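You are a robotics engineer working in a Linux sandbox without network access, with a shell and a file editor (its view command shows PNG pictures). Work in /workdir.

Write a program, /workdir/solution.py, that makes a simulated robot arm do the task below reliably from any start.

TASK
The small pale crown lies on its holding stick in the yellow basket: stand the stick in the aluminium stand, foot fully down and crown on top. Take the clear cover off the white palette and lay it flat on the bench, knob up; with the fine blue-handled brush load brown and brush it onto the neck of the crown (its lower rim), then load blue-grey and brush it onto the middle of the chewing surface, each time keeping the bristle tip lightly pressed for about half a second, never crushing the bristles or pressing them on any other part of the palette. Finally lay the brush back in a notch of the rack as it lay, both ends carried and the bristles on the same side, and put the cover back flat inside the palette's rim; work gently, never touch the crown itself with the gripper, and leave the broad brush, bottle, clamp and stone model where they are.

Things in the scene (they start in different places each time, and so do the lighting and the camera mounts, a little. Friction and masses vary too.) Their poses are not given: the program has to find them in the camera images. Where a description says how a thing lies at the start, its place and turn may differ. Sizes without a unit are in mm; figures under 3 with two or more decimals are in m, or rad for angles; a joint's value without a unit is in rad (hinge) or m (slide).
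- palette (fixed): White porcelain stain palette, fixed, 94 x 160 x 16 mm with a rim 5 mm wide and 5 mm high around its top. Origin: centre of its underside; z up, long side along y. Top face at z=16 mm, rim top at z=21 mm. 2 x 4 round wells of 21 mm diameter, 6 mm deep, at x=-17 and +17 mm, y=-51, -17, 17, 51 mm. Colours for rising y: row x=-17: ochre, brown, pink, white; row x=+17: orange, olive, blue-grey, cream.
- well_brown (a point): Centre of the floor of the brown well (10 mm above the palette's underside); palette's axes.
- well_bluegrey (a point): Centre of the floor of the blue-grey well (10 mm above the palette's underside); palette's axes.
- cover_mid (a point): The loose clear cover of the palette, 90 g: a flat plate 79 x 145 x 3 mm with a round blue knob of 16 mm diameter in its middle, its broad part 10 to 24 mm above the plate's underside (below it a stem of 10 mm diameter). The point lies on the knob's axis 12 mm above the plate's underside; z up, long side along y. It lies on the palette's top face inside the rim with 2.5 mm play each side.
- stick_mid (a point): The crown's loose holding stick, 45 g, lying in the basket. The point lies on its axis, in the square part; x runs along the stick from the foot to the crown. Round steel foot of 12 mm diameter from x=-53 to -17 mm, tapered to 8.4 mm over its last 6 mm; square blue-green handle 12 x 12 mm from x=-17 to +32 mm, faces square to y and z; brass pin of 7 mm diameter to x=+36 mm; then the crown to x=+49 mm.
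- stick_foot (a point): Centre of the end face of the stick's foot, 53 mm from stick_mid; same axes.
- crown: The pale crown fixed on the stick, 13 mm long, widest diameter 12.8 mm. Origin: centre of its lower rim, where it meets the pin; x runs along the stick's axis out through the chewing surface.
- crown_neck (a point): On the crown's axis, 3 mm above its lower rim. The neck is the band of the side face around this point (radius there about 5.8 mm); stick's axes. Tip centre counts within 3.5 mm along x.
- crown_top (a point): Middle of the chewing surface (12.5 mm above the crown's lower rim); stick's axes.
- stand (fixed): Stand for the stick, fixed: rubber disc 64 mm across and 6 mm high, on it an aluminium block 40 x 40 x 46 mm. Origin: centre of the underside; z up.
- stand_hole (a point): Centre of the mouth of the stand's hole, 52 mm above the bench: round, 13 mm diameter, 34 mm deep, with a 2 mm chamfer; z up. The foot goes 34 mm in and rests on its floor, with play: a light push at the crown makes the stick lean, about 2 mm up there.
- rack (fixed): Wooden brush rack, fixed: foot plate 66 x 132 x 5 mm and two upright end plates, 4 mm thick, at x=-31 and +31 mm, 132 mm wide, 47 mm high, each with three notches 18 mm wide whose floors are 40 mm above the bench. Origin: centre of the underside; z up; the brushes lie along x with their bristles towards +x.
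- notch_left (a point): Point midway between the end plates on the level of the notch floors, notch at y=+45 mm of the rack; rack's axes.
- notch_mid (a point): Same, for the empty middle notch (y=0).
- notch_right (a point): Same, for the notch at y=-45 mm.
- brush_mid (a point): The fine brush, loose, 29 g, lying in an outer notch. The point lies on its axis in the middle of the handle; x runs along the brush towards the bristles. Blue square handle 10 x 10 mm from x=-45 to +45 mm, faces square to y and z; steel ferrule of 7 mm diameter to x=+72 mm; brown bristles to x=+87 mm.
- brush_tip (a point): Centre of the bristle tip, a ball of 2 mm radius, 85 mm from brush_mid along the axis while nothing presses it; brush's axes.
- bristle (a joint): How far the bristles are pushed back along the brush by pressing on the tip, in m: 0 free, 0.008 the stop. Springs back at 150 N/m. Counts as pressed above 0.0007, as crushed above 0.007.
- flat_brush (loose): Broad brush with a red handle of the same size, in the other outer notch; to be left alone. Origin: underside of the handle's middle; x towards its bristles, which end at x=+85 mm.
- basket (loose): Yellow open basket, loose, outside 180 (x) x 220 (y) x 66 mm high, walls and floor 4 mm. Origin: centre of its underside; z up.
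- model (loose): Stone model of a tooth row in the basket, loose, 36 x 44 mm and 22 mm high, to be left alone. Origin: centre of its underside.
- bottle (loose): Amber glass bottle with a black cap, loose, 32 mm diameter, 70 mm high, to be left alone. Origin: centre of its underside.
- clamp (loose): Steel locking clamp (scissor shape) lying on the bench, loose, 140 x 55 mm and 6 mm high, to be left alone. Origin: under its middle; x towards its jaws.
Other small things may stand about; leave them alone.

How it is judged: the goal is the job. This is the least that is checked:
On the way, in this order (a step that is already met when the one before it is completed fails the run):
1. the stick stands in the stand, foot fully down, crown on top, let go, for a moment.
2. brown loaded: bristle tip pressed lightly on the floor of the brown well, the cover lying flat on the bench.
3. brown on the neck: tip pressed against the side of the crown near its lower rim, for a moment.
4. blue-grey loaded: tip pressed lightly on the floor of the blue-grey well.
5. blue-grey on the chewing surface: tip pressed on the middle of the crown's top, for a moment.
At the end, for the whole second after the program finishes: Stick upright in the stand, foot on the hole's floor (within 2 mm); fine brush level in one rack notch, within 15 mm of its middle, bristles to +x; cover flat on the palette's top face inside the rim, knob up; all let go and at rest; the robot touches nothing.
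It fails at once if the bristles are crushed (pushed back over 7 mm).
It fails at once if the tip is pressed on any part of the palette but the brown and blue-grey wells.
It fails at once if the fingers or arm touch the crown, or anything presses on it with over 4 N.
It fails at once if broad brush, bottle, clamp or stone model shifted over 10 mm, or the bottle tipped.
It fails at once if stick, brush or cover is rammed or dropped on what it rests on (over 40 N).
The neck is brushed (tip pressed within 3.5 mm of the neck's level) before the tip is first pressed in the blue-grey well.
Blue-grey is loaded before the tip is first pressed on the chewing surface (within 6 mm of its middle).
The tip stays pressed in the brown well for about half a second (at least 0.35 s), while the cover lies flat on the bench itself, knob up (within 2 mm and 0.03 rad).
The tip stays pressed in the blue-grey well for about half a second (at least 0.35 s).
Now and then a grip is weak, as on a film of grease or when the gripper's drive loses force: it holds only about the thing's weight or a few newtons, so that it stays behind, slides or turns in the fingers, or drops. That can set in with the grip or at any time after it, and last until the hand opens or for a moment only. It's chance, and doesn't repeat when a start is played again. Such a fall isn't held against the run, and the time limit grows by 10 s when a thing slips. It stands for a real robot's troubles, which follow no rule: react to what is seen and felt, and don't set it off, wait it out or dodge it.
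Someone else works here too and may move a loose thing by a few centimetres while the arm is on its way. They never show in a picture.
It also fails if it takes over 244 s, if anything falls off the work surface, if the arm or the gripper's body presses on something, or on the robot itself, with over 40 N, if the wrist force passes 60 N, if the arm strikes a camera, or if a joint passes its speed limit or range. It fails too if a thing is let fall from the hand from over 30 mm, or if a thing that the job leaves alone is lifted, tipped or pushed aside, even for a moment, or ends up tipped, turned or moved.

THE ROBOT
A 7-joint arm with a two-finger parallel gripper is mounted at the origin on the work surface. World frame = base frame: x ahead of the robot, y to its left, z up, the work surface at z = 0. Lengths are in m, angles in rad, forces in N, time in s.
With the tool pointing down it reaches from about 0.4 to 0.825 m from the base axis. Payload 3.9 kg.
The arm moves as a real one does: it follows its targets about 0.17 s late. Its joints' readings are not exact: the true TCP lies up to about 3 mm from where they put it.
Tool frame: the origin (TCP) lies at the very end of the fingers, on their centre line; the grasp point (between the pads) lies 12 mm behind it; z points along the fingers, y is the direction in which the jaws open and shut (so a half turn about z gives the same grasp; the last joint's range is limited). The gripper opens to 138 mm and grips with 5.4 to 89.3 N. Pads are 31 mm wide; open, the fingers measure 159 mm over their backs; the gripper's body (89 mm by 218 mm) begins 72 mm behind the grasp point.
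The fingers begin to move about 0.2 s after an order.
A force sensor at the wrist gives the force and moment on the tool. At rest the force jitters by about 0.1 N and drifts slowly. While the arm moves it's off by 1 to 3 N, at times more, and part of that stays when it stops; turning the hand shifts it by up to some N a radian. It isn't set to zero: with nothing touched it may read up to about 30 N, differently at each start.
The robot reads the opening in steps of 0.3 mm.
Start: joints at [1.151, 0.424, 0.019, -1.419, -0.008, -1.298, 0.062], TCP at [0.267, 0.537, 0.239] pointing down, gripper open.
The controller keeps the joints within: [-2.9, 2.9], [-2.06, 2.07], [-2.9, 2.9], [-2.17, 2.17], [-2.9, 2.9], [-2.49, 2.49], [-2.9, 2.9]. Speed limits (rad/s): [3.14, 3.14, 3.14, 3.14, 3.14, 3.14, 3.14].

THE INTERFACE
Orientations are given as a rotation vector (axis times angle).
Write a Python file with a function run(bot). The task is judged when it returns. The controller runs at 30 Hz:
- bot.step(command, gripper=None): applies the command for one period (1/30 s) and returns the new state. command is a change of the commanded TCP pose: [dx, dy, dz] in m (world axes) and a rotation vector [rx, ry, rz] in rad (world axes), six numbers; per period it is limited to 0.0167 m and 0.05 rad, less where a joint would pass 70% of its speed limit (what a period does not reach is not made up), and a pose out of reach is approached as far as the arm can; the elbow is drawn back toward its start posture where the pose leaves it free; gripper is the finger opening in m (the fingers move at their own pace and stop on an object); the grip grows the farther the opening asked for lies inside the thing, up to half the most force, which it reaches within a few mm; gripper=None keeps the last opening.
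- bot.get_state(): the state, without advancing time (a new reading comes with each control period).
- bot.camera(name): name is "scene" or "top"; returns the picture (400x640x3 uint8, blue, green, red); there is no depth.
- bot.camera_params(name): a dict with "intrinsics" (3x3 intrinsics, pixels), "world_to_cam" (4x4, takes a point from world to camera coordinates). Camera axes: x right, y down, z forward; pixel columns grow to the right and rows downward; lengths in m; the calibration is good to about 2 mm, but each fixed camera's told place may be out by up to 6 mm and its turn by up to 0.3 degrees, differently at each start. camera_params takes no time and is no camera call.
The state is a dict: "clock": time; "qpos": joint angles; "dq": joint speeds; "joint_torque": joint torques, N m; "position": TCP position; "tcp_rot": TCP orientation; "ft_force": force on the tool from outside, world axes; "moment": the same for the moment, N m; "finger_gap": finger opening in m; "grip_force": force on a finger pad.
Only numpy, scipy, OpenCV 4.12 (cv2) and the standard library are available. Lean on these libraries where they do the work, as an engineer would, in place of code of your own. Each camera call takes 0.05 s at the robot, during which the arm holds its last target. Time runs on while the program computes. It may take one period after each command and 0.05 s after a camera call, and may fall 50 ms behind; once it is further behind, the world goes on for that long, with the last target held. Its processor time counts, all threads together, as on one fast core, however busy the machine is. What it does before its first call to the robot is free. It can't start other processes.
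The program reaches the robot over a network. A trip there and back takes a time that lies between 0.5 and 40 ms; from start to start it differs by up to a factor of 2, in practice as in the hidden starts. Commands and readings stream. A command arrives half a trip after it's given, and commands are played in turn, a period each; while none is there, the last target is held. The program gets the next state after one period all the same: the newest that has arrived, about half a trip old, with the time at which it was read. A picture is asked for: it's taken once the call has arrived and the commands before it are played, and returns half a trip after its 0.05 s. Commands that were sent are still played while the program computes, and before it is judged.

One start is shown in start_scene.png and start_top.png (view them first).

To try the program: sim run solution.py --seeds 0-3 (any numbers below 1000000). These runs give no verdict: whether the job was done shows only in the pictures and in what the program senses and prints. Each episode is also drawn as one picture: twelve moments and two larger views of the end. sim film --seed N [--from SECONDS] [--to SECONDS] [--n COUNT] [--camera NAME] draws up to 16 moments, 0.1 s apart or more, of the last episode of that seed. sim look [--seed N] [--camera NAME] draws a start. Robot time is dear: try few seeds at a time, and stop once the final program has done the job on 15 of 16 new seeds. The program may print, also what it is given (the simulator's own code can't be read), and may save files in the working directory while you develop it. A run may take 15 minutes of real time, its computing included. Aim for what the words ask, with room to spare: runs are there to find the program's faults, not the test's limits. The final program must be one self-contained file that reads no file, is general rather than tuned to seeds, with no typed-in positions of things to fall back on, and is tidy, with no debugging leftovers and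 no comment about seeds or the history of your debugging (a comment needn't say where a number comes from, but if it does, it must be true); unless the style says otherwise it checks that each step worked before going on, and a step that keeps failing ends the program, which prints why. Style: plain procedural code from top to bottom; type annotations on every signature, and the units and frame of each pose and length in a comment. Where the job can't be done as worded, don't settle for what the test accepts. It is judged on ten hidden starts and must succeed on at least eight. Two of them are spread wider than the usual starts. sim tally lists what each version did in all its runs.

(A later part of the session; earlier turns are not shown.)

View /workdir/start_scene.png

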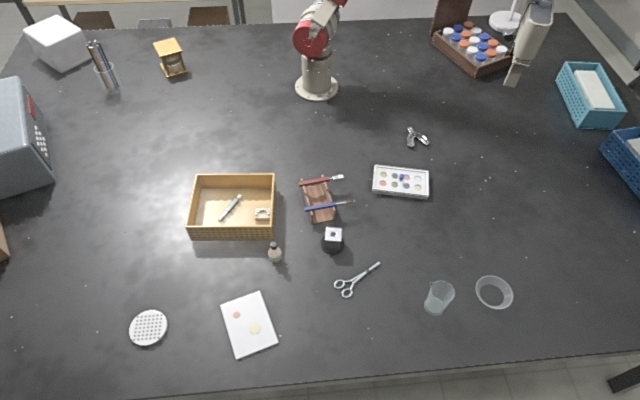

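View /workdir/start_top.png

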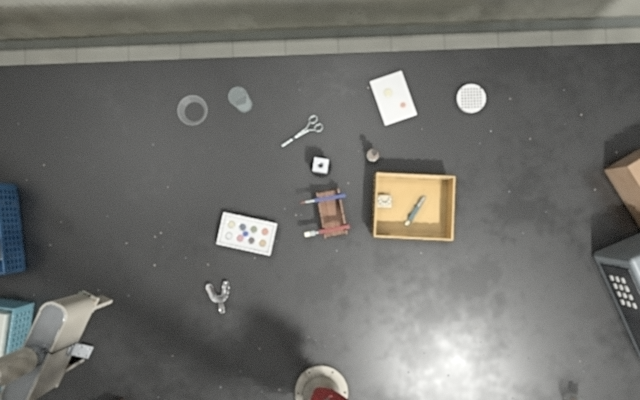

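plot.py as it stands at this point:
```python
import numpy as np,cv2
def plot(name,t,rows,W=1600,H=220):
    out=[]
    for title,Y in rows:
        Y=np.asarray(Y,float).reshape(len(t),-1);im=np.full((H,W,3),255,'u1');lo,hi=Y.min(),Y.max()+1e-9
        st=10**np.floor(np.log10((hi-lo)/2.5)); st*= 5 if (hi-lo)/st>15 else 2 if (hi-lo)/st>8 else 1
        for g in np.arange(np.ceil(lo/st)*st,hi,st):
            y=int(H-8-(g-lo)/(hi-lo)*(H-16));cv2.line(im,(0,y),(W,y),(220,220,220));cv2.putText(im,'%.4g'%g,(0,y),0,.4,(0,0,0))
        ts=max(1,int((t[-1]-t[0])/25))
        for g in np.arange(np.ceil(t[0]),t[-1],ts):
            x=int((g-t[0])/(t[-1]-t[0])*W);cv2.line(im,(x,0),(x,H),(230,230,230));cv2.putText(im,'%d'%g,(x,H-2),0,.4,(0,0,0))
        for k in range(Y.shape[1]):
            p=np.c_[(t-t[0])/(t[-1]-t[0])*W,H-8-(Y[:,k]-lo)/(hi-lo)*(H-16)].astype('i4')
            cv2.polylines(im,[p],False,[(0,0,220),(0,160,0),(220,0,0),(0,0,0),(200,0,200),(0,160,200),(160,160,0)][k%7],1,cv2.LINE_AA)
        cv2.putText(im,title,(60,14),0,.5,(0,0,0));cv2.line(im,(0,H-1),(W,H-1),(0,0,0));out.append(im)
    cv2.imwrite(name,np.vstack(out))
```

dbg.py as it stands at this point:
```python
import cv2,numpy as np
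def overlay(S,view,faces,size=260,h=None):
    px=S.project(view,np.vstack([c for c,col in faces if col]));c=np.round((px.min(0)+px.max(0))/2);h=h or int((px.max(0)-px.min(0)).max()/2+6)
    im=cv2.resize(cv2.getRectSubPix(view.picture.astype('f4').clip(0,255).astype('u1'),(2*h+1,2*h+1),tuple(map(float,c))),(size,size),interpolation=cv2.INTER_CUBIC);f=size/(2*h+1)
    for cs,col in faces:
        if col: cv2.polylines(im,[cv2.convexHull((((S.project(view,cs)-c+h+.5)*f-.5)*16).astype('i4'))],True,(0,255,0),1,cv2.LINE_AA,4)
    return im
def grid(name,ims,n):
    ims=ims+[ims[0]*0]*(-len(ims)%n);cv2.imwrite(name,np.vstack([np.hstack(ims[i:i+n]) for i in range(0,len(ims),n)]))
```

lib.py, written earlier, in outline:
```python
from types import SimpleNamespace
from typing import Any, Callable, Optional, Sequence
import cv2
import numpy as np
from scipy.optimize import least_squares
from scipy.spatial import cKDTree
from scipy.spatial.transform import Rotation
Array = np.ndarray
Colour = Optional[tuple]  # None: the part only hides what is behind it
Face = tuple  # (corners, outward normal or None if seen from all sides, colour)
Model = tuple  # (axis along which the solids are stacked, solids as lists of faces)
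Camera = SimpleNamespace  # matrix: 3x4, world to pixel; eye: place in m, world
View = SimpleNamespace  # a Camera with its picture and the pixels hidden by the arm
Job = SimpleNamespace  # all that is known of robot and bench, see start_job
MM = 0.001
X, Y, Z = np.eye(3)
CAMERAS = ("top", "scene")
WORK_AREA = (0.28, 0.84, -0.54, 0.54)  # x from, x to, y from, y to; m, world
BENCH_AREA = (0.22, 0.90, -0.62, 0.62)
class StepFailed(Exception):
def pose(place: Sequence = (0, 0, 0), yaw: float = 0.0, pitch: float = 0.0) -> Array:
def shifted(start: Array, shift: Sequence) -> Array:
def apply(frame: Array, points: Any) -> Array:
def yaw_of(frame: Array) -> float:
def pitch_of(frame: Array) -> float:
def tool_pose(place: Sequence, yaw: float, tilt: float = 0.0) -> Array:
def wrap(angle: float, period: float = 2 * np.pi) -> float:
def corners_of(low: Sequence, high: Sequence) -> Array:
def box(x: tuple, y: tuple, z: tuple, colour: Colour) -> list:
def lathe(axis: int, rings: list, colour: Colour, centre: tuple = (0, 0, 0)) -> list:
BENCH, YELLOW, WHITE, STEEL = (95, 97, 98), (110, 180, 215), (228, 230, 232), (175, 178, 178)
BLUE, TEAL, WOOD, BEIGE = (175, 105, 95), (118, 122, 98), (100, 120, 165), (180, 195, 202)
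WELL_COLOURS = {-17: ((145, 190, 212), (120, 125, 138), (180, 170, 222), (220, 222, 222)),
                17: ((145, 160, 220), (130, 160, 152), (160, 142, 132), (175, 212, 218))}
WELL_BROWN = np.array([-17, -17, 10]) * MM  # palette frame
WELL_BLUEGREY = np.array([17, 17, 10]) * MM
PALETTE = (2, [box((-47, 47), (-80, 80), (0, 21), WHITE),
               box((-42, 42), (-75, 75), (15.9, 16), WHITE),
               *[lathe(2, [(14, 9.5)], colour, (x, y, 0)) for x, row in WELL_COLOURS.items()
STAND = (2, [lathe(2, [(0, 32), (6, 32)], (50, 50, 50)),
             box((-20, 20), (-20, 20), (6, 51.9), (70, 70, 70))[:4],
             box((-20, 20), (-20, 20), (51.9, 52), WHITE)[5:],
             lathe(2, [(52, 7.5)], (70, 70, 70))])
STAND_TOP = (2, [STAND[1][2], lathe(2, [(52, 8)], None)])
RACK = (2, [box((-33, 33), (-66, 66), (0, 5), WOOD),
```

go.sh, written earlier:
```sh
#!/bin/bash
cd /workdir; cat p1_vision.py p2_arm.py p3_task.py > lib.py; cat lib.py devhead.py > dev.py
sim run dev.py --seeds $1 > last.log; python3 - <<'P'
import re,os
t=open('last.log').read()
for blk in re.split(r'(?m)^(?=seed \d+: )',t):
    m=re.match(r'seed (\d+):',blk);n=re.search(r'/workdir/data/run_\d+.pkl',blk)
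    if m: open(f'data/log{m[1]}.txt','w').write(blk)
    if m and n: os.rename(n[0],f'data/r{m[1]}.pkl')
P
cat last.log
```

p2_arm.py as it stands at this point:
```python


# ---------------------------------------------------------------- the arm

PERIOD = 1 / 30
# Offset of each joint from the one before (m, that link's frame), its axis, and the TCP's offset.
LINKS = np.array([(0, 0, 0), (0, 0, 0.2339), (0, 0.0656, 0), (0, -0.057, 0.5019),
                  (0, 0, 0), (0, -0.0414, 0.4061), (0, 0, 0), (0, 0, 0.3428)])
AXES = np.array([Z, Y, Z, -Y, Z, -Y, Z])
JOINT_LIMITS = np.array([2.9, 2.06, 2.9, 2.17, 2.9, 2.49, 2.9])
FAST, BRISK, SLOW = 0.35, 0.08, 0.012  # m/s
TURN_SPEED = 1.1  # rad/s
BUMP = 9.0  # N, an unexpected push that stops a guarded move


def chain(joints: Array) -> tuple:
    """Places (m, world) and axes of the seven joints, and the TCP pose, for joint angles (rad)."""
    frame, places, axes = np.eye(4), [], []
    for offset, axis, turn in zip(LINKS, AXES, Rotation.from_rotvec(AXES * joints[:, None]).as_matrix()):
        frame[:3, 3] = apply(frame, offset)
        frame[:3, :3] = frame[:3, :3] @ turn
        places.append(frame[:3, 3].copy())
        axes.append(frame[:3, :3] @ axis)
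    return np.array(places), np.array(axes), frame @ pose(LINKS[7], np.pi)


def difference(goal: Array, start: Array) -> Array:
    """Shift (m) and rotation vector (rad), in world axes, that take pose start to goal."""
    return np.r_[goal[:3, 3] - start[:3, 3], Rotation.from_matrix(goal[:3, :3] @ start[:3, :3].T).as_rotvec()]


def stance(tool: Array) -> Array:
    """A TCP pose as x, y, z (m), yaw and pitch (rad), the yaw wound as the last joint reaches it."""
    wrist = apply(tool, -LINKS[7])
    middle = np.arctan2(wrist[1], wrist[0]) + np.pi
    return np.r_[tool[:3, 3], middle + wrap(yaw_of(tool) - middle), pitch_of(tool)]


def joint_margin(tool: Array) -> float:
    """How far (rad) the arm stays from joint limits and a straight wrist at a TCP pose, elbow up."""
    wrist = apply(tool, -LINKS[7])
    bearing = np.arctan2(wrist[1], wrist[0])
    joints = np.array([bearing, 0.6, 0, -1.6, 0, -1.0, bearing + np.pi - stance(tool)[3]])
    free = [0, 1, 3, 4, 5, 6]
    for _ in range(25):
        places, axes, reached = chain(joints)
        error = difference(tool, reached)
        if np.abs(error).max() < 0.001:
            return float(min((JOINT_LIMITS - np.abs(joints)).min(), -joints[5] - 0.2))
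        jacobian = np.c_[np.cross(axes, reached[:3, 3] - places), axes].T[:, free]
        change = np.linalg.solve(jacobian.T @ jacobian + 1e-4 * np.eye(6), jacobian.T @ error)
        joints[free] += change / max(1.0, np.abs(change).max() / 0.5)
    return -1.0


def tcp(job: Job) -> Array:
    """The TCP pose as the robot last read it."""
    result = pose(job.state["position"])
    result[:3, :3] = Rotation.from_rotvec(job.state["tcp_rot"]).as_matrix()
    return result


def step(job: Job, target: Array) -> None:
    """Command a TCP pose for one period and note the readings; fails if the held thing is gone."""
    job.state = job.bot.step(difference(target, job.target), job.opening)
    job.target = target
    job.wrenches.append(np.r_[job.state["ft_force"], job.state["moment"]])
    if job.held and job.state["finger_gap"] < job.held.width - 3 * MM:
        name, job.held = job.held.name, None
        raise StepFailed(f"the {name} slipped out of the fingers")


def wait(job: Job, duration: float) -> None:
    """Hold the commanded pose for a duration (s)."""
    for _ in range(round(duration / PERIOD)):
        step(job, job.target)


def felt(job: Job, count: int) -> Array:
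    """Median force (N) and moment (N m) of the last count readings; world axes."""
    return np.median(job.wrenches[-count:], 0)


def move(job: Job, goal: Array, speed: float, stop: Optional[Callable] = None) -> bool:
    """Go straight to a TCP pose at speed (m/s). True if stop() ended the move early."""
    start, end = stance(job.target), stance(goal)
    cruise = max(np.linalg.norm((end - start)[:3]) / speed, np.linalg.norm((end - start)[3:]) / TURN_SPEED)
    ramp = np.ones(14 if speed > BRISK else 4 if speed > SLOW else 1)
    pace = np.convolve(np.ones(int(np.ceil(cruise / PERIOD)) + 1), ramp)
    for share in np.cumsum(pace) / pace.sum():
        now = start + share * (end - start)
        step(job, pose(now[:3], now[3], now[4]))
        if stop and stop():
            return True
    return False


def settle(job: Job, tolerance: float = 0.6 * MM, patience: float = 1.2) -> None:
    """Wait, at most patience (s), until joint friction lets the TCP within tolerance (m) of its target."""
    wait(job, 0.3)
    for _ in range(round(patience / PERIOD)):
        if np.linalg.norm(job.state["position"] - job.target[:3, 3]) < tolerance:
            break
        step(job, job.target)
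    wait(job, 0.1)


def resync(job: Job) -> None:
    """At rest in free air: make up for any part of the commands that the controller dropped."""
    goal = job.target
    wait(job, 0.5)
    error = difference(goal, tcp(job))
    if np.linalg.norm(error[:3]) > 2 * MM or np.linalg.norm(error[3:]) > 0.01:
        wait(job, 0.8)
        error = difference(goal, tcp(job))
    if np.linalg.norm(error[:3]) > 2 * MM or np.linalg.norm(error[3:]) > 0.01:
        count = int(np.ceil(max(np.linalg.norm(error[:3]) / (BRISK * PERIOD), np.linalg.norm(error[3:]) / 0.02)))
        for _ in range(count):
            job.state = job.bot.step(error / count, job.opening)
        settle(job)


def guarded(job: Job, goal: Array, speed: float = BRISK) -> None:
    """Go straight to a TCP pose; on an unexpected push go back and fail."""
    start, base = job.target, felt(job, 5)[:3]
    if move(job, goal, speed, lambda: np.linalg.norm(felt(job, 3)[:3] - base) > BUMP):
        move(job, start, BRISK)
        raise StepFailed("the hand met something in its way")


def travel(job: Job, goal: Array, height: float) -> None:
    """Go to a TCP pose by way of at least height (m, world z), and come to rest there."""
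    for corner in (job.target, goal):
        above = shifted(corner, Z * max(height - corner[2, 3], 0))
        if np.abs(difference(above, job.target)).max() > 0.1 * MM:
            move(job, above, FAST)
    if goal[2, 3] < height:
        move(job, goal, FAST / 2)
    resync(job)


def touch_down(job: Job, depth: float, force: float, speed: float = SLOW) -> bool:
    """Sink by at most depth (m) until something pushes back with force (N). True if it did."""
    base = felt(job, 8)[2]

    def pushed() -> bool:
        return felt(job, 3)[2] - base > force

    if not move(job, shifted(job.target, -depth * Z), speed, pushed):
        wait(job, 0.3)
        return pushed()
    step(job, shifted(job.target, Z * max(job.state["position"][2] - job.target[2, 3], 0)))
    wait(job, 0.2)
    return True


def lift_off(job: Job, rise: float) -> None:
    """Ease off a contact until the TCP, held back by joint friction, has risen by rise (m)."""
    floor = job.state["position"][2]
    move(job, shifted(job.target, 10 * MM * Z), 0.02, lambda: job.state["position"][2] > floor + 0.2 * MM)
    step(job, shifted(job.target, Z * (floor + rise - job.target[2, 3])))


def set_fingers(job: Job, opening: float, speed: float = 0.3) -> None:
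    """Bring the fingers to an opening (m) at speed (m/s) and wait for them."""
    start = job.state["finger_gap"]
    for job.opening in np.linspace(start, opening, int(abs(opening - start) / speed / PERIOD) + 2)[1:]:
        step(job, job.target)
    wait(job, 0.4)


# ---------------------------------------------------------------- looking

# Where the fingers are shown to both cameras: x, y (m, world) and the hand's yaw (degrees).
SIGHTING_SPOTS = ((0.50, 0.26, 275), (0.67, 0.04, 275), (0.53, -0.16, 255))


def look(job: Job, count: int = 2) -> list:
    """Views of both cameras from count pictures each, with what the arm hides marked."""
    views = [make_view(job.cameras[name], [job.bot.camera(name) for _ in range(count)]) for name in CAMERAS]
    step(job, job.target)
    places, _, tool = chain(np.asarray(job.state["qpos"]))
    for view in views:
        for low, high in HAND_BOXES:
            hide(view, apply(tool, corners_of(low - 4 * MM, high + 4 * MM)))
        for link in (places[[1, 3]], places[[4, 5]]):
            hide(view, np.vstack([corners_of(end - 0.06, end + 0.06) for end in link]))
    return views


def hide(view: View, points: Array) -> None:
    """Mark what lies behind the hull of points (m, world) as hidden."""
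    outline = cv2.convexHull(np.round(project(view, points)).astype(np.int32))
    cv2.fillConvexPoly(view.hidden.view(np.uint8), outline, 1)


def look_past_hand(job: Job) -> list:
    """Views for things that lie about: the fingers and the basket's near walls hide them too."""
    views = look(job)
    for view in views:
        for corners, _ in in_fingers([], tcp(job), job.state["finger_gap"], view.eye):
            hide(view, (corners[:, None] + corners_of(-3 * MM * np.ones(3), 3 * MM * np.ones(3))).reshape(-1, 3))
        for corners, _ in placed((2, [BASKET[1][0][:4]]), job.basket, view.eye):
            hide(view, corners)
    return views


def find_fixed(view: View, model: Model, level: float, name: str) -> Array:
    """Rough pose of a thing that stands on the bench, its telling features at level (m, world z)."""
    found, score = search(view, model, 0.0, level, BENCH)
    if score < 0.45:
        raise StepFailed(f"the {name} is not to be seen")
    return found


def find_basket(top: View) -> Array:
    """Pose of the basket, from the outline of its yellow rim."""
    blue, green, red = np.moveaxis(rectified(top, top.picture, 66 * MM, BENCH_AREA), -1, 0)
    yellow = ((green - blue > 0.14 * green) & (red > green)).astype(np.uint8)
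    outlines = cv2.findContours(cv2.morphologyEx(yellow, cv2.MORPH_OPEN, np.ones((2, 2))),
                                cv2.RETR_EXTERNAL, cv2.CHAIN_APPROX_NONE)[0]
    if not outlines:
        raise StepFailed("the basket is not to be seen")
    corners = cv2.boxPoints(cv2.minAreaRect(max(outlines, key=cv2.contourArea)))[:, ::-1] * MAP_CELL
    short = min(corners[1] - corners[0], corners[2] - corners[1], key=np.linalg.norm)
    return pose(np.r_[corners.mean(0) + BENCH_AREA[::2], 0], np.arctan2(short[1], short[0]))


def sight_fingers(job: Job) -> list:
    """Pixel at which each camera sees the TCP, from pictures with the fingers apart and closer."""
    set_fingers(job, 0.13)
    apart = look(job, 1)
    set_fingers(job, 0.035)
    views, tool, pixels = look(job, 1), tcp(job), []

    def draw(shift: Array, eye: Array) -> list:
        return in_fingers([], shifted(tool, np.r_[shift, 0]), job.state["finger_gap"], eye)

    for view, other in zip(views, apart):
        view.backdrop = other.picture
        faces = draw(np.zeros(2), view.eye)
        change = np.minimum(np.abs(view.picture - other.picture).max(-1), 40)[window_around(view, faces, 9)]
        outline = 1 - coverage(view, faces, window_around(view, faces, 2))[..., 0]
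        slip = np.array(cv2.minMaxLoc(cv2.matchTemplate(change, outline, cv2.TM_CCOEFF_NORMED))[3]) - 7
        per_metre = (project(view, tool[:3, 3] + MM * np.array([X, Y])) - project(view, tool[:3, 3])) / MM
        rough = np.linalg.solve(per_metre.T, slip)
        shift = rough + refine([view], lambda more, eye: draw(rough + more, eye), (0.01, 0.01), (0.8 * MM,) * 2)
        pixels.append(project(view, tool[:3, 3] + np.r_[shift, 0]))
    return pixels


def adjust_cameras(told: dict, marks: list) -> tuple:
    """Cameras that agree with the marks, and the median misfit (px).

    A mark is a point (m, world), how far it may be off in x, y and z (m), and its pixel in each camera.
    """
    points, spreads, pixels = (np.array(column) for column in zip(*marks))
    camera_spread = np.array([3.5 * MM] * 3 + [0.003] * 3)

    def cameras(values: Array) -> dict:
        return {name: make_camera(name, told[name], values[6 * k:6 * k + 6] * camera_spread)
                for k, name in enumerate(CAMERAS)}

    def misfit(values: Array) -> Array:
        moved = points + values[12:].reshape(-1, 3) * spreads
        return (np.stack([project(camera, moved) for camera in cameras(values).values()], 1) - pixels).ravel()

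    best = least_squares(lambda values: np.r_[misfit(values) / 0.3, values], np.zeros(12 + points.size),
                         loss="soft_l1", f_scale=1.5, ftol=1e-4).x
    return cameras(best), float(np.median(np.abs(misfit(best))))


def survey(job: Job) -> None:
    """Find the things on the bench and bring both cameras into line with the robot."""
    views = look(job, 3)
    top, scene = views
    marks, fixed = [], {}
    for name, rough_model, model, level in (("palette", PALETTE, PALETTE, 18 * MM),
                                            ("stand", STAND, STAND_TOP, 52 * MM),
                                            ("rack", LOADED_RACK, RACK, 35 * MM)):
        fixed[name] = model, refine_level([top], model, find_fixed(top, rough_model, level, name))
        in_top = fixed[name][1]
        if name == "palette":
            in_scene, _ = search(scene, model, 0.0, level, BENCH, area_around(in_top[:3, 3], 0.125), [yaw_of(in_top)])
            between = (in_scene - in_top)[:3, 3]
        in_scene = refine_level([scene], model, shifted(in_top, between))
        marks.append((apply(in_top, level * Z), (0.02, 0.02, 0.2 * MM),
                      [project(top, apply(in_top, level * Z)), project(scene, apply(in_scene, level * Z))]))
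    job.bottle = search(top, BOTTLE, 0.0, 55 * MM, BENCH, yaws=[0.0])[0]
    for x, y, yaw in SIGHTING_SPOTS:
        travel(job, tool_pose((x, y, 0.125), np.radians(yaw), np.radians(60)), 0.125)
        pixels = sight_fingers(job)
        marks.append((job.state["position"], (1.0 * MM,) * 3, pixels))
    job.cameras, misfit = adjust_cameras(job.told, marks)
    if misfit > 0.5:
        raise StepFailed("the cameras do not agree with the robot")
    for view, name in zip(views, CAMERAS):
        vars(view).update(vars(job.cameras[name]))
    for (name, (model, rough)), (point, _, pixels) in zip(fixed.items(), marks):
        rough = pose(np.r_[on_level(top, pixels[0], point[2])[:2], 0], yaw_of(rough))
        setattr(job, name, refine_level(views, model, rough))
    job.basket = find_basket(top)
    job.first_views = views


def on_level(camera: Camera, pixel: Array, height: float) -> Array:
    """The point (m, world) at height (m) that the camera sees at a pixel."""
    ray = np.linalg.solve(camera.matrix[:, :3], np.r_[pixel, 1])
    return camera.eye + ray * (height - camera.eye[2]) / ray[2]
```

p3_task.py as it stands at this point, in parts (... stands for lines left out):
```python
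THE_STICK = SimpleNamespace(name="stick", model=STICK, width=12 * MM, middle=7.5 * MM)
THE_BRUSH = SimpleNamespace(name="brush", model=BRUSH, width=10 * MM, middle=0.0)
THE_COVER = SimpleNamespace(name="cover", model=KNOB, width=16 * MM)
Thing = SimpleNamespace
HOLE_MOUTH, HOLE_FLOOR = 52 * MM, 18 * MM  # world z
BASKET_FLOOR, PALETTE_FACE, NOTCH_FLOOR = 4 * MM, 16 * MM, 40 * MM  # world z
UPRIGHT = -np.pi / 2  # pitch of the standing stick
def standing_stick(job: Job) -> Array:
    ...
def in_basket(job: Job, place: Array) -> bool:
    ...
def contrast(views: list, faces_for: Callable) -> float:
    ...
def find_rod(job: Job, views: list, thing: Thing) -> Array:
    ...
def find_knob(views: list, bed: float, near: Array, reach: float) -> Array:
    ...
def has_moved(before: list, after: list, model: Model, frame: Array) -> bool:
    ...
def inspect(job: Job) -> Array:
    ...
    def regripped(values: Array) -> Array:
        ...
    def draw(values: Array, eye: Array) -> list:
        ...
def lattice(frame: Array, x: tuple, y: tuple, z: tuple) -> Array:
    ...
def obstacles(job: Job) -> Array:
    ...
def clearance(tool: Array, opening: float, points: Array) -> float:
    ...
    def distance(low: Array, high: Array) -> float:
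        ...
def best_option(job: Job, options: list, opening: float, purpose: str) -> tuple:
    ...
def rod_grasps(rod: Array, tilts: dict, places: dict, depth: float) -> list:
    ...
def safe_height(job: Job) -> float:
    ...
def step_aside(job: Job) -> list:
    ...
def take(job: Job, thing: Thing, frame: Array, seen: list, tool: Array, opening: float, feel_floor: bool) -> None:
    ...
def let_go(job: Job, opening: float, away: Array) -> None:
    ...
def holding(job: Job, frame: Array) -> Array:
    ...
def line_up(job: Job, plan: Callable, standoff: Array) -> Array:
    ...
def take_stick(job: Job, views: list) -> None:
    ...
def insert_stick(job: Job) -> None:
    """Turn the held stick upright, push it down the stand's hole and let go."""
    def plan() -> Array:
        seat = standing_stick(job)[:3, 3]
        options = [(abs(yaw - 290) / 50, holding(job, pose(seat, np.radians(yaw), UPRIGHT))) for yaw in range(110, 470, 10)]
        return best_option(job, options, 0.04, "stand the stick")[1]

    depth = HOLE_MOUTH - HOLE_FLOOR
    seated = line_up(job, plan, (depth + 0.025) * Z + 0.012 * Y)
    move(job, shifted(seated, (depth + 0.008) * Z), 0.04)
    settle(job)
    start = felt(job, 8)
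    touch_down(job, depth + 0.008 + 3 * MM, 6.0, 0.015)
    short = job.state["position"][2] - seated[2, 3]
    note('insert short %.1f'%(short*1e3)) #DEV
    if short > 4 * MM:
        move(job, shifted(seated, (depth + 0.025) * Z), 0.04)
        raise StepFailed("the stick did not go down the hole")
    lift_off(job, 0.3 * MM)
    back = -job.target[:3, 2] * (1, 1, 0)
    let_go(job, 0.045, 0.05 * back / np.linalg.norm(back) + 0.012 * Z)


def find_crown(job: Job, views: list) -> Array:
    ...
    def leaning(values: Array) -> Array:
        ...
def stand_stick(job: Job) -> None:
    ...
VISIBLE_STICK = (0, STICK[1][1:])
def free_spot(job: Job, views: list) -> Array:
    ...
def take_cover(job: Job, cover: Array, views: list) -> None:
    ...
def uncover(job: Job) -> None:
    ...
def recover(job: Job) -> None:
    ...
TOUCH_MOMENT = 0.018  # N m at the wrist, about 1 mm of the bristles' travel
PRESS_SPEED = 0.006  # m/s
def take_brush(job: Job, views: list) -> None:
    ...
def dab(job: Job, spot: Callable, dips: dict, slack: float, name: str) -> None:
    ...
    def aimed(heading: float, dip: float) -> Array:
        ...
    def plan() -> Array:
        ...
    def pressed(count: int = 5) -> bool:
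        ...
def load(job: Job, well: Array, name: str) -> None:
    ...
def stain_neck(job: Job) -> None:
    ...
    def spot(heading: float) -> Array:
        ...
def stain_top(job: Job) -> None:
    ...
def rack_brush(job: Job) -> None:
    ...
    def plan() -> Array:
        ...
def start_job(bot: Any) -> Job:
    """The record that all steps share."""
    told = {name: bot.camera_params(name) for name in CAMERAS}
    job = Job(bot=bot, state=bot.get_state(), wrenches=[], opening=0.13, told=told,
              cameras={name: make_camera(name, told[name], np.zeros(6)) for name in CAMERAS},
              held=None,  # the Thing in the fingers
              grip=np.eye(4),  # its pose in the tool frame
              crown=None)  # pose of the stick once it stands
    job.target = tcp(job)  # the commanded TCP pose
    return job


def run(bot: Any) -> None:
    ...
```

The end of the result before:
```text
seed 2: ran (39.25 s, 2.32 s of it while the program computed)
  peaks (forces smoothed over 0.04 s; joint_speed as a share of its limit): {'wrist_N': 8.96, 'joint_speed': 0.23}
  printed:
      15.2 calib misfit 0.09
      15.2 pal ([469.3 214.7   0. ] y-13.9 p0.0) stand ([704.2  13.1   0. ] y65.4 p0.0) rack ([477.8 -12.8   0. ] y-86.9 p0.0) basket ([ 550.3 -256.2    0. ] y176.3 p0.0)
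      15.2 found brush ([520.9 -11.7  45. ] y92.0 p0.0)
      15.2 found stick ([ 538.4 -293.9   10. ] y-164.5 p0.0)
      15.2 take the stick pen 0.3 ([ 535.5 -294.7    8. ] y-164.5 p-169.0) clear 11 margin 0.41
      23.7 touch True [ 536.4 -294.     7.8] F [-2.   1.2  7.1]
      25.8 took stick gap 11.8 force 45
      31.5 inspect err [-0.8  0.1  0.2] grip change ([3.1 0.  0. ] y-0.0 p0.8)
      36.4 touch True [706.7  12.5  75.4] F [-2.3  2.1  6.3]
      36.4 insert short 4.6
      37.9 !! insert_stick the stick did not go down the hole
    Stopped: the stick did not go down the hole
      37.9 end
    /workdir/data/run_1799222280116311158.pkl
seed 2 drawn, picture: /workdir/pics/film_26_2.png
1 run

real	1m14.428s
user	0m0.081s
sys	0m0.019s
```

```bash
cd /workdir; cat > pl.py <<'E'
import sys,pickle,numpy as np
from plot import plot
L=pickle.load(open(f'data/r{sys.argv[1]}.pkl','rb'))['steps'];a,b=map(float,sys.argv[2:4]);L=[l for l in L if a<=l['clock']<=b]
g=lambda k:np.array([l[k] for l in L]);t=g('clock');p=g('position');c=g('cmd');F=g('ft_force');M=g('moment')
plot('p1.png',t,[('pos',(p-p[0])*1e3),('err',((p-c)*1e3).clip(-6,6)),('F',F-F[:8].mean(0)),('M',M-M[:8].mean(0)),('gap,grip',np.c_[g('finger_gap')*1e3,g('grip_force')])],W=1400,H=190)
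E
cat > lk.py <<'E'
# lk.py seed t0 t1 [half] : crops round the TCP of the logged looks
import sys,pickle,numpy as np,cv2,lib as S
from dbg import grid
D=pickle.load(open(f'data/r{sys.argv[1]}.pkl','rb'));a,b=map(float,sys.argv[2:4]);h=int(sys.argv[4]) if len(sys.argv)>4 else 50;ims=[]
for l in D['looks']:
    if a<=l['t']<=b:
        j=l['job']
        for k,c in enumerate(S.CAMERAS):
            u=S.project(j['cameras'][c],j['state']['position'] if len(sys.argv)<6 else np.array(eval(sys.argv[5])));im=l['pics'][k].copy()
            m=np.unpackbits(l['hidden'][k]).reshape(400,640);im[(m>0)&(cv2.erode(m,np.ones((3,3)))==0)]//=np.array([1,2,1],'u1')
            im=cv2.resize(cv2.getRectSubPix(im,(2*h+1,2*h+1),tuple(map(float,u.round()))),(390,390),interpolation=cv2.INTER_CUBIC);cv2.putText(im,'%.1f'%l['t'],(5,20),0,.6,(0,255,255),2);ims.append(im)
grid('o.png',ims,4)
E
python3 pl.py 2 30.5 38; python3 lk.py 2 16 40
```

View /workdir/p1.png

View /workdir/o.png

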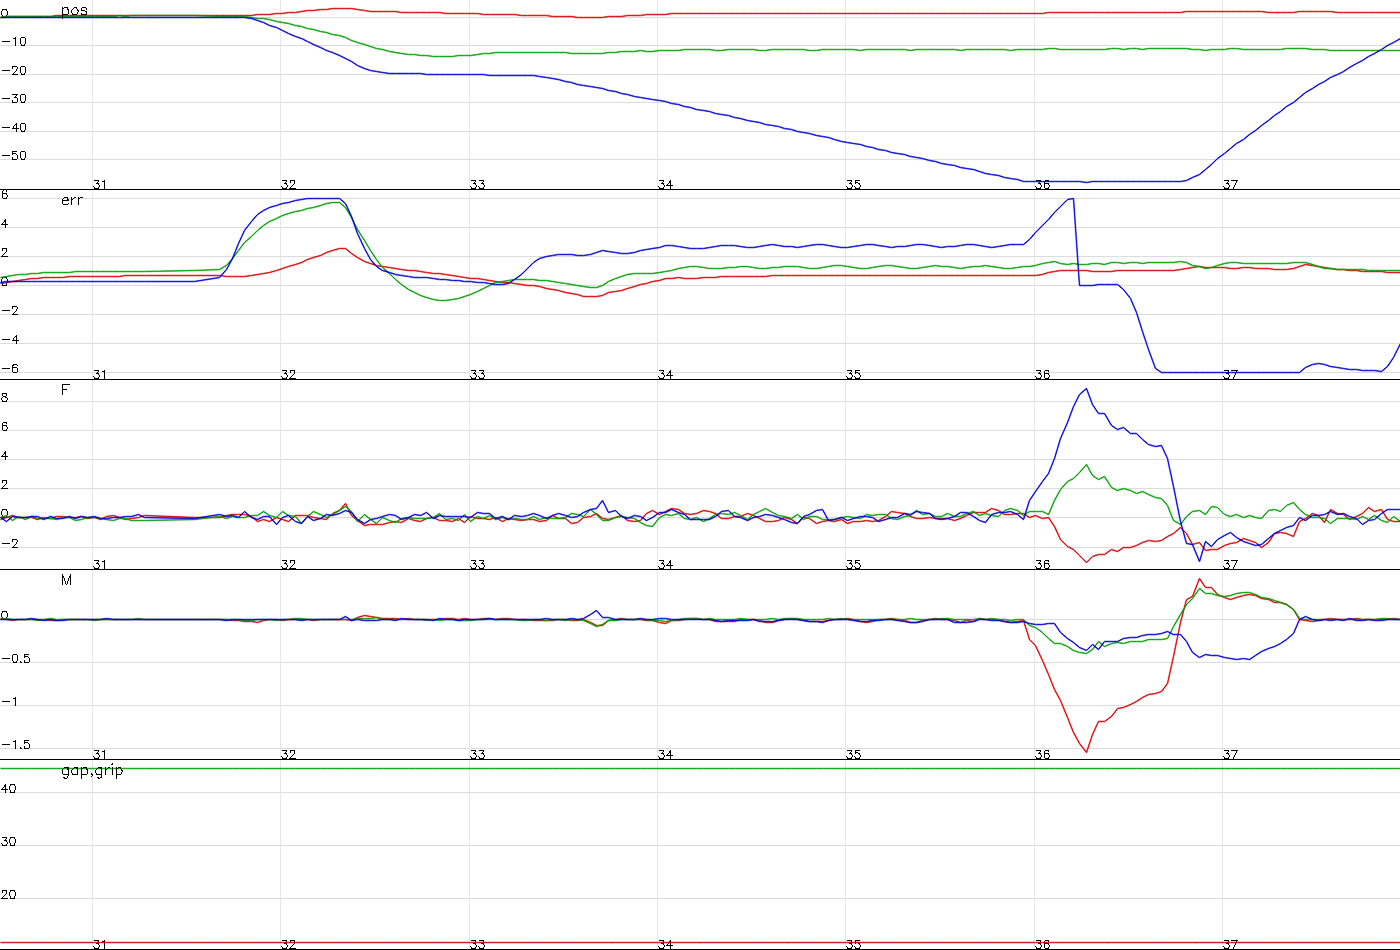

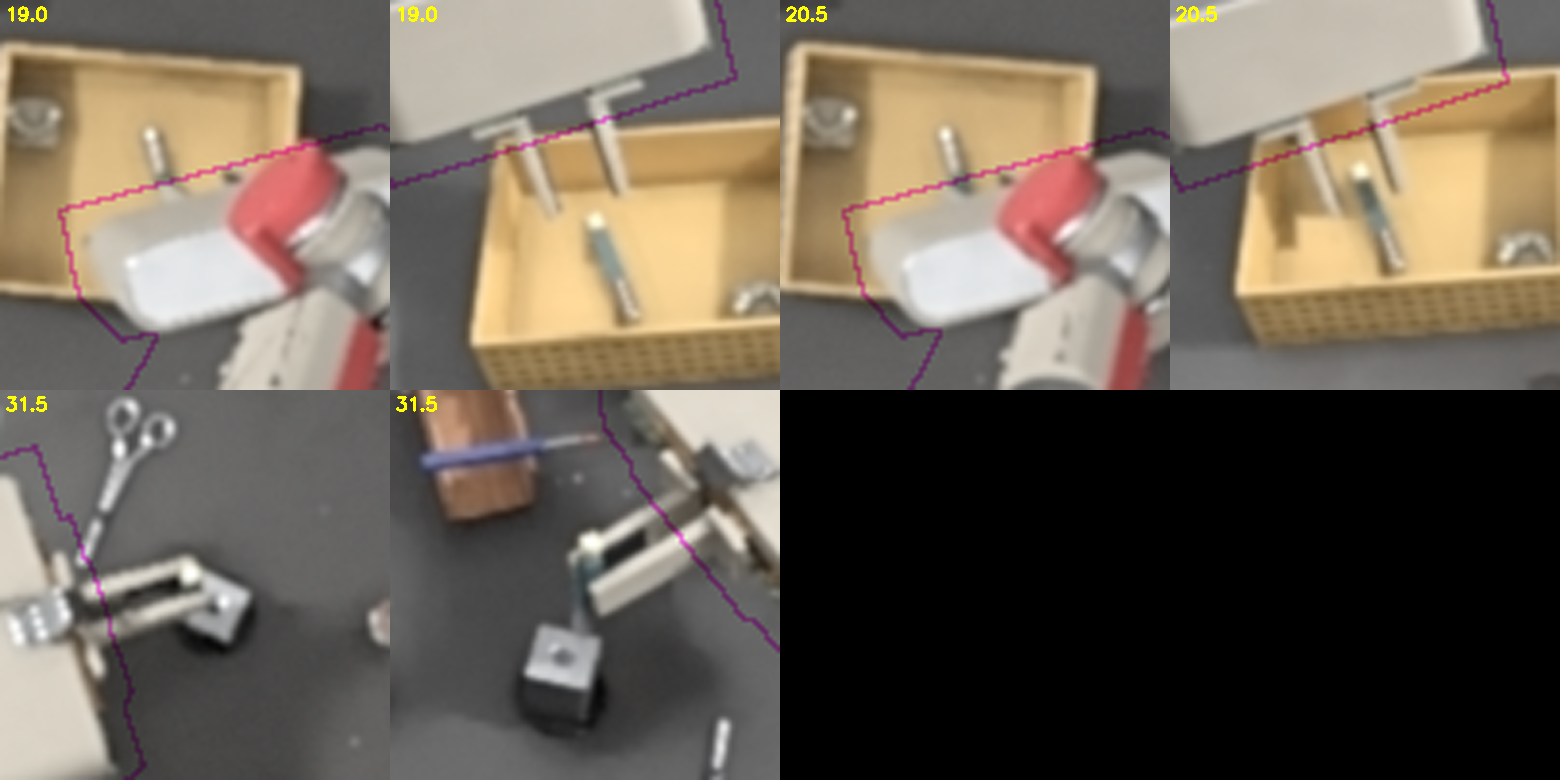

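```bash
cd /workdir; python3 pl.py 2 0 38; python3 -c "
import lib as S,numpy as np,pickle
T=S.chain(np.array([1.151, 0.424, 0.019, -1.419, -0.008, -1.298, 0.062]))[2];print(T)
s=pickle.load(open('data/s2.pkl','rb'))['state'];print(S.chain(s['qpos'])[2],s['position'],(T[:3,3]-s['position'])*1e3)
for k in range(6):print(pickle.load(open(f'data/s{k}.pkl','rb'))['state']['qpos'])
L=pickle.load(open('data/ex1.pkl','rb'))['log']
for i in range(120,215,10):print((L[i]['position']-L[i]['cp'])*1e3)
"
```

View /workdir/p1.png

```text
[[ 4.46032999e-01  8.95016502e-01  1.58641507e-04  2.67309641e-01]
 [ 8.95016272e-01 -4.46033001e-01  6.59151454e-04  5.37293109e-01]
 [ 6.60710776e-04 -1.52016570e-04 -9.99999770e-01  2.38954964e-01]
 [ 0.00000000e+00  0.00000000e+00  0.00000000e+00  1.00000000e+00]]
[[ 0.44115302  0.897402   -0.00732558  0.26211385]
 [ 0.89741314 -0.44118188 -0.0028642   0.53689465]
 [-0.00580225 -0.00531052 -0.99996907  0.23485812]
 [ 0.          0.          0.          1.        ]] [0.26213013 0.53690838 0.23481231] [5.17951271 0.38472635 4.14265421]
[ 1.15081384  0.42437088  0.02600718 -1.42800171 -0.0052515  -1.29482521
  0.06210581]
[ 1.15081581  0.42437269  0.02600443 -1.42800367 -0.00525094 -1.29482
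  0.06210192]
[ 1.15081846  0.42437275  0.0260057  -1.42800189 -0.00525308 -1.29481842
  0.06210323]
[ 1.15081655  0.4243724   0.02600373 -1.42800212 -0.00524829 -1.29482104
  0.06210385]
[ 1.15081627  0.42437277  0.02600514 -1.42800054 -0.00525053 -1.29482118
  0.06209958]
[ 1.1508167   0.42437068  0.02600463 -1.42800512 -0.00525016 -1.29482365
  0.06209898]
[0.07728673 5.39495222 5.02135636]
[4.85345188 0.90086722 3.80007415]
[5.73063992 0.52662933 3.41862956]
[6.03159791 0.58796651 3.2720091 ]
[6.42792567 0.73472683 3.05003882]
[5.47338245 0.3520852  3.41486646]
[5.2244356  0.26718773 3.74224378]
[ 5.34934091 -0.05267322  3.77097909]
[4.33287002 0.18785183 5.60672978]
[5.11696611 1.43476375 3.50641319]
```

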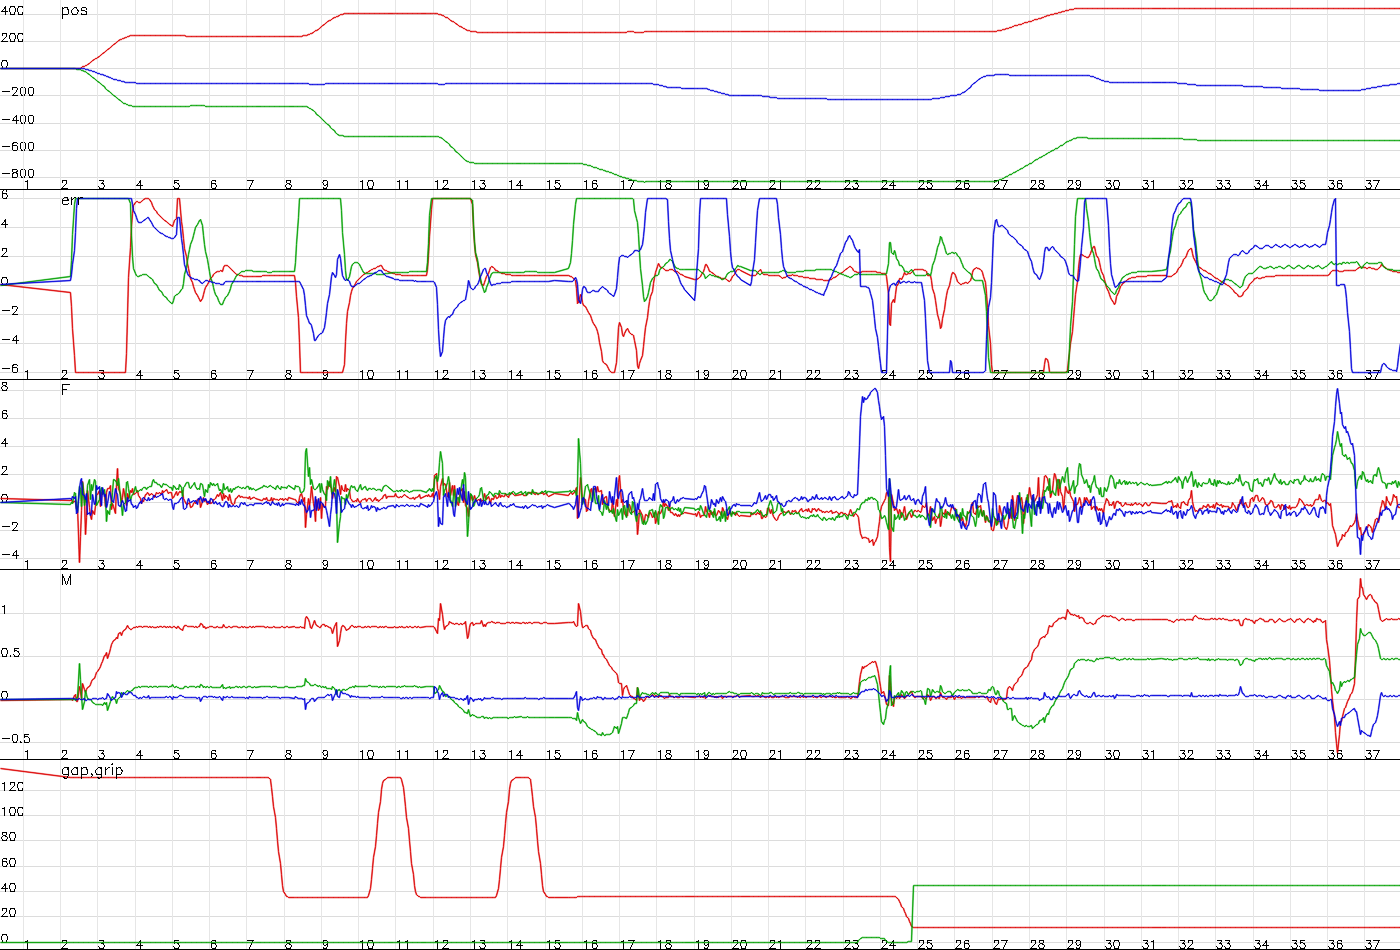

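```bash
cd /workdir; python3 - <<'E'
s=open('p2_arm.py').read()
a=s.index('    goal = job.target\n    wait(job, 0.5)');b=s.index('def guarded')
s=s[:a]+'''    wait(job, 0.4)
    for _ in range(round(2.0 / PERIOD)):
        error = difference(job.target, tcp(job))
        if np.linalg.norm(error[:3]) < 1.5 * MM and np.linalg.norm(error[3:]) < 0.008:
            return
        step(job, job.target)
    count = int(np.ceil(max(np.linalg.norm(error[:3]) / (BRISK * PERIOD), np.linalg.norm(error[3:]) / 0.02)))
    for _ in range(count):
        job.state = job.bot.step(error / count, job.opening)
    settle(job)


'''+s[b:]
s=s.replace("FAST, BRISK","START_JOINTS = np.array([1.151, 0.424, 0.019, -1.419, -0.008, -1.298, 0.062])\nFAST, BRISK",1)
open('p2_arm.py','w').write(s)
s=open('p3_task.py').read()
s=s.replace("job.target = tcp(job)  #","job.target = chain(START_JOINTS)[2]  #")
s=s.replace("if short > 4 * MM:","if short > 9 * MM:")
s=s.replace("touch_down(job, depth + 0.008 + 3 * MM, 6.0, 0.015)","touch_down(job, depth + 0.008 + 6 * MM, 5.0, 0.015)")
open('p3_task.py','w').write(s)
E
time ./go.sh 2-3
```

```text
seed 2: ran (104.61 s, 3.99 s of it while the program computed)
  peaks (forces smoothed over 0.04 s; joint_speed as a share of its limit): {'wrist_N': 9.1, 'joint_speed': 0.48}
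  printed:
      13.0 calib misfit 0.09
      13.0 pal ([469.7 214.7   0. ] y-13.9 p0.0) stand ([704.4  13.1   0. ] y65.6 p0.0) rack ([478.  -12.8   0. ] y-86.8 p0.0) basket ([ 550.6 -256.1    0. ] y176.2 p0.0)
      13.0 found brush ([521.3 -11.7  45. ] y92.0 p0.0)
      13.0 found stick ([ 538.7 -293.5   10. ] y-163.8 p0.0)
      13.0 take the stick pen 0.3 ([ 535.8 -294.3    8. ] y-163.8 p-169.0) clear 11 margin 0.41
      20.6 touch True [ 535.9 -294.5    7.8] F [-1.7  0.8  6. ]
      22.8 took stick gap 11.8 force 45
      28.1 inspect err [-0.5 -0.2 -0.1] grip change ([ 2.9 -0.   0.3] y0.0 p0.5)
      33.8 touch True [706.   11.6  75.8] F [-0.6  5.3  6.1]
      33.8 insert short 4.7
      37.5 crown off [-3.3  1.2 -0.9]
      37.5 knob [471.5 212.9  16. ]
      46.9 took cover gap 15.0 force 45
      51.7 touch True [620.1 209.9   6.4] F [-1.3 -0.2  6.9]
      54.0 found brush ([521.3 -11.7  45. ] y92.0 p0.0)
      62.5 took brush gap 9.8 force 45
      67.6 inspect err [-0.2  1.6  0.9] grip change ([2.7 0.  0.2] y-0.0 p-0.5)
      71.3 dab the brown well True onset -1.1 now 1.0 M [-81.1   0.9  -0.7]
      78.6 inspect err [ 0.3 -1.3 -0.9] grip change ([-1.9  0.   0.3] y-0.0 p-2.0)
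      84.2 dab the crown's neck True onset 3.1 now 4.9 M [-27.7  -1.6  -0.3]
      89.7 inspect err [0.5 1.7 2.1] grip change ([ 0.8  0.  -1.3] y-0.0 p0.9)
      93.0 dab the blue-grey well True onset -4.1 now -2.0 M [-80.1  -1.2  -5.8]
      97.6 inspect err [0.1 0.2 0.8] grip change ([1.9 0.  1. ] y-0.0 p4.3)
     102.5 dab the crown's top False onset 99.0 now 4.7 M [-1.   1.7  1.7]
     103.2 !! dab the bristles were not felt on the crown's top
    Stopped: the bristles were not felt on the crown's top
     103.2 end
    /workdir/data/run_1799222463384414719.pkl
seed 3: ran (102.59 s, 2.84 s of it while the program computed)
  peaks (forces smoothed over 0.04 s; joint_speed as a share of its limit): {'wrist_N': 8.86, 'joint_speed': 0.51}
  printed:
      12.3 calib misfit 0.08
      12.3 pal ([516.2 220.2   0. ] y2.8 p0.0) stand ([712.7 -81.1   0. ] y0.9 p0.0) rack ([491.6  33.    0. ] y100.3 p0.0) basket ([ 442.5 -272.3    0. ] y166.9 p0.0)
      12.3 found brush ([446.1  25.3  45. ] y99.5 p0.0)
      12.3 found stick ([ 444.8 -307.4   10. ] y-175.6 p0.0)
      19.8 touch True [ 441.9 -307.7    8.4] F [-2.1  1.4  8.5]
      22.0 took stick gap 11.8 force 45
      27.7 inspect err [-1.   1.2 -0.1] grip change ([ 2.9  0.  -1.3] y-0.0 p-0.0)
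      33.3 touch True [714.1 -81.8  75.8] F [-0.6  4.3  6.3]
      33.3 insert short 4.7
      37.0 crown off [-1.2  1.2  2.7]
      37.0 knob [516.4 218.6  16. ]
      46.4 took cover gap 15.0 force 45
      51.7 touch True [670.1 249.9   6.6] F [-2.3 -0.4  7. ]
      54.0 found brush ([446.1  25.3  45. ] y99.5 p0.0)
      63.1 took brush gap 9.8 force 45
      68.2 inspect err [-2.3  2.2 -1.3] grip change ([ 4.5 -0.  -0.3] y-0.0 p-0.0)
      72.2 dab the brown well True onset 1.3 now 3.3 M [-81.3   1.4  -8.1]
      78.1 inspect err [-0.3 -2.4 -0.3] grip change ([-1.  -0.  -0.2] y-0.0 p-1.9)
      82.7 dab the crown's neck True onset -0.5 now 1.3 M [-36.1  -7.3  -6.4]
      88.4 inspect err [0.4 1.3 1.4] grip change ([-0.1  0.  -0. ] y0.0 p1.5)
      92.5 dab the blue-grey well True onset -2.7 now -0.6 M [-83.5  -5.   -3.3]
      97.0 inspect err [-0.2  0.7  0.9] grip change ([1.6 0.  1.5] y0.0 p0.9)
     100.6 dab the crown's top True onset -1.9 now 0.4 M [ -4.1  10.1 -10.6]
     101.2 !! dab the bristles were not felt on the crown's top
    Stopped: the bristles were not felt on the crown's top
     101.2 end
    /workdir/data/run_1799222472655576367.pkl
seed 2 drawn, picture: /workdir/pics/film_28_2.png
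seed 3 drawn, picture: /workdir/pics/film_28_3.png
2 run

real	2m34.526s
user	0m0.069s
sys	0m0.022s
```

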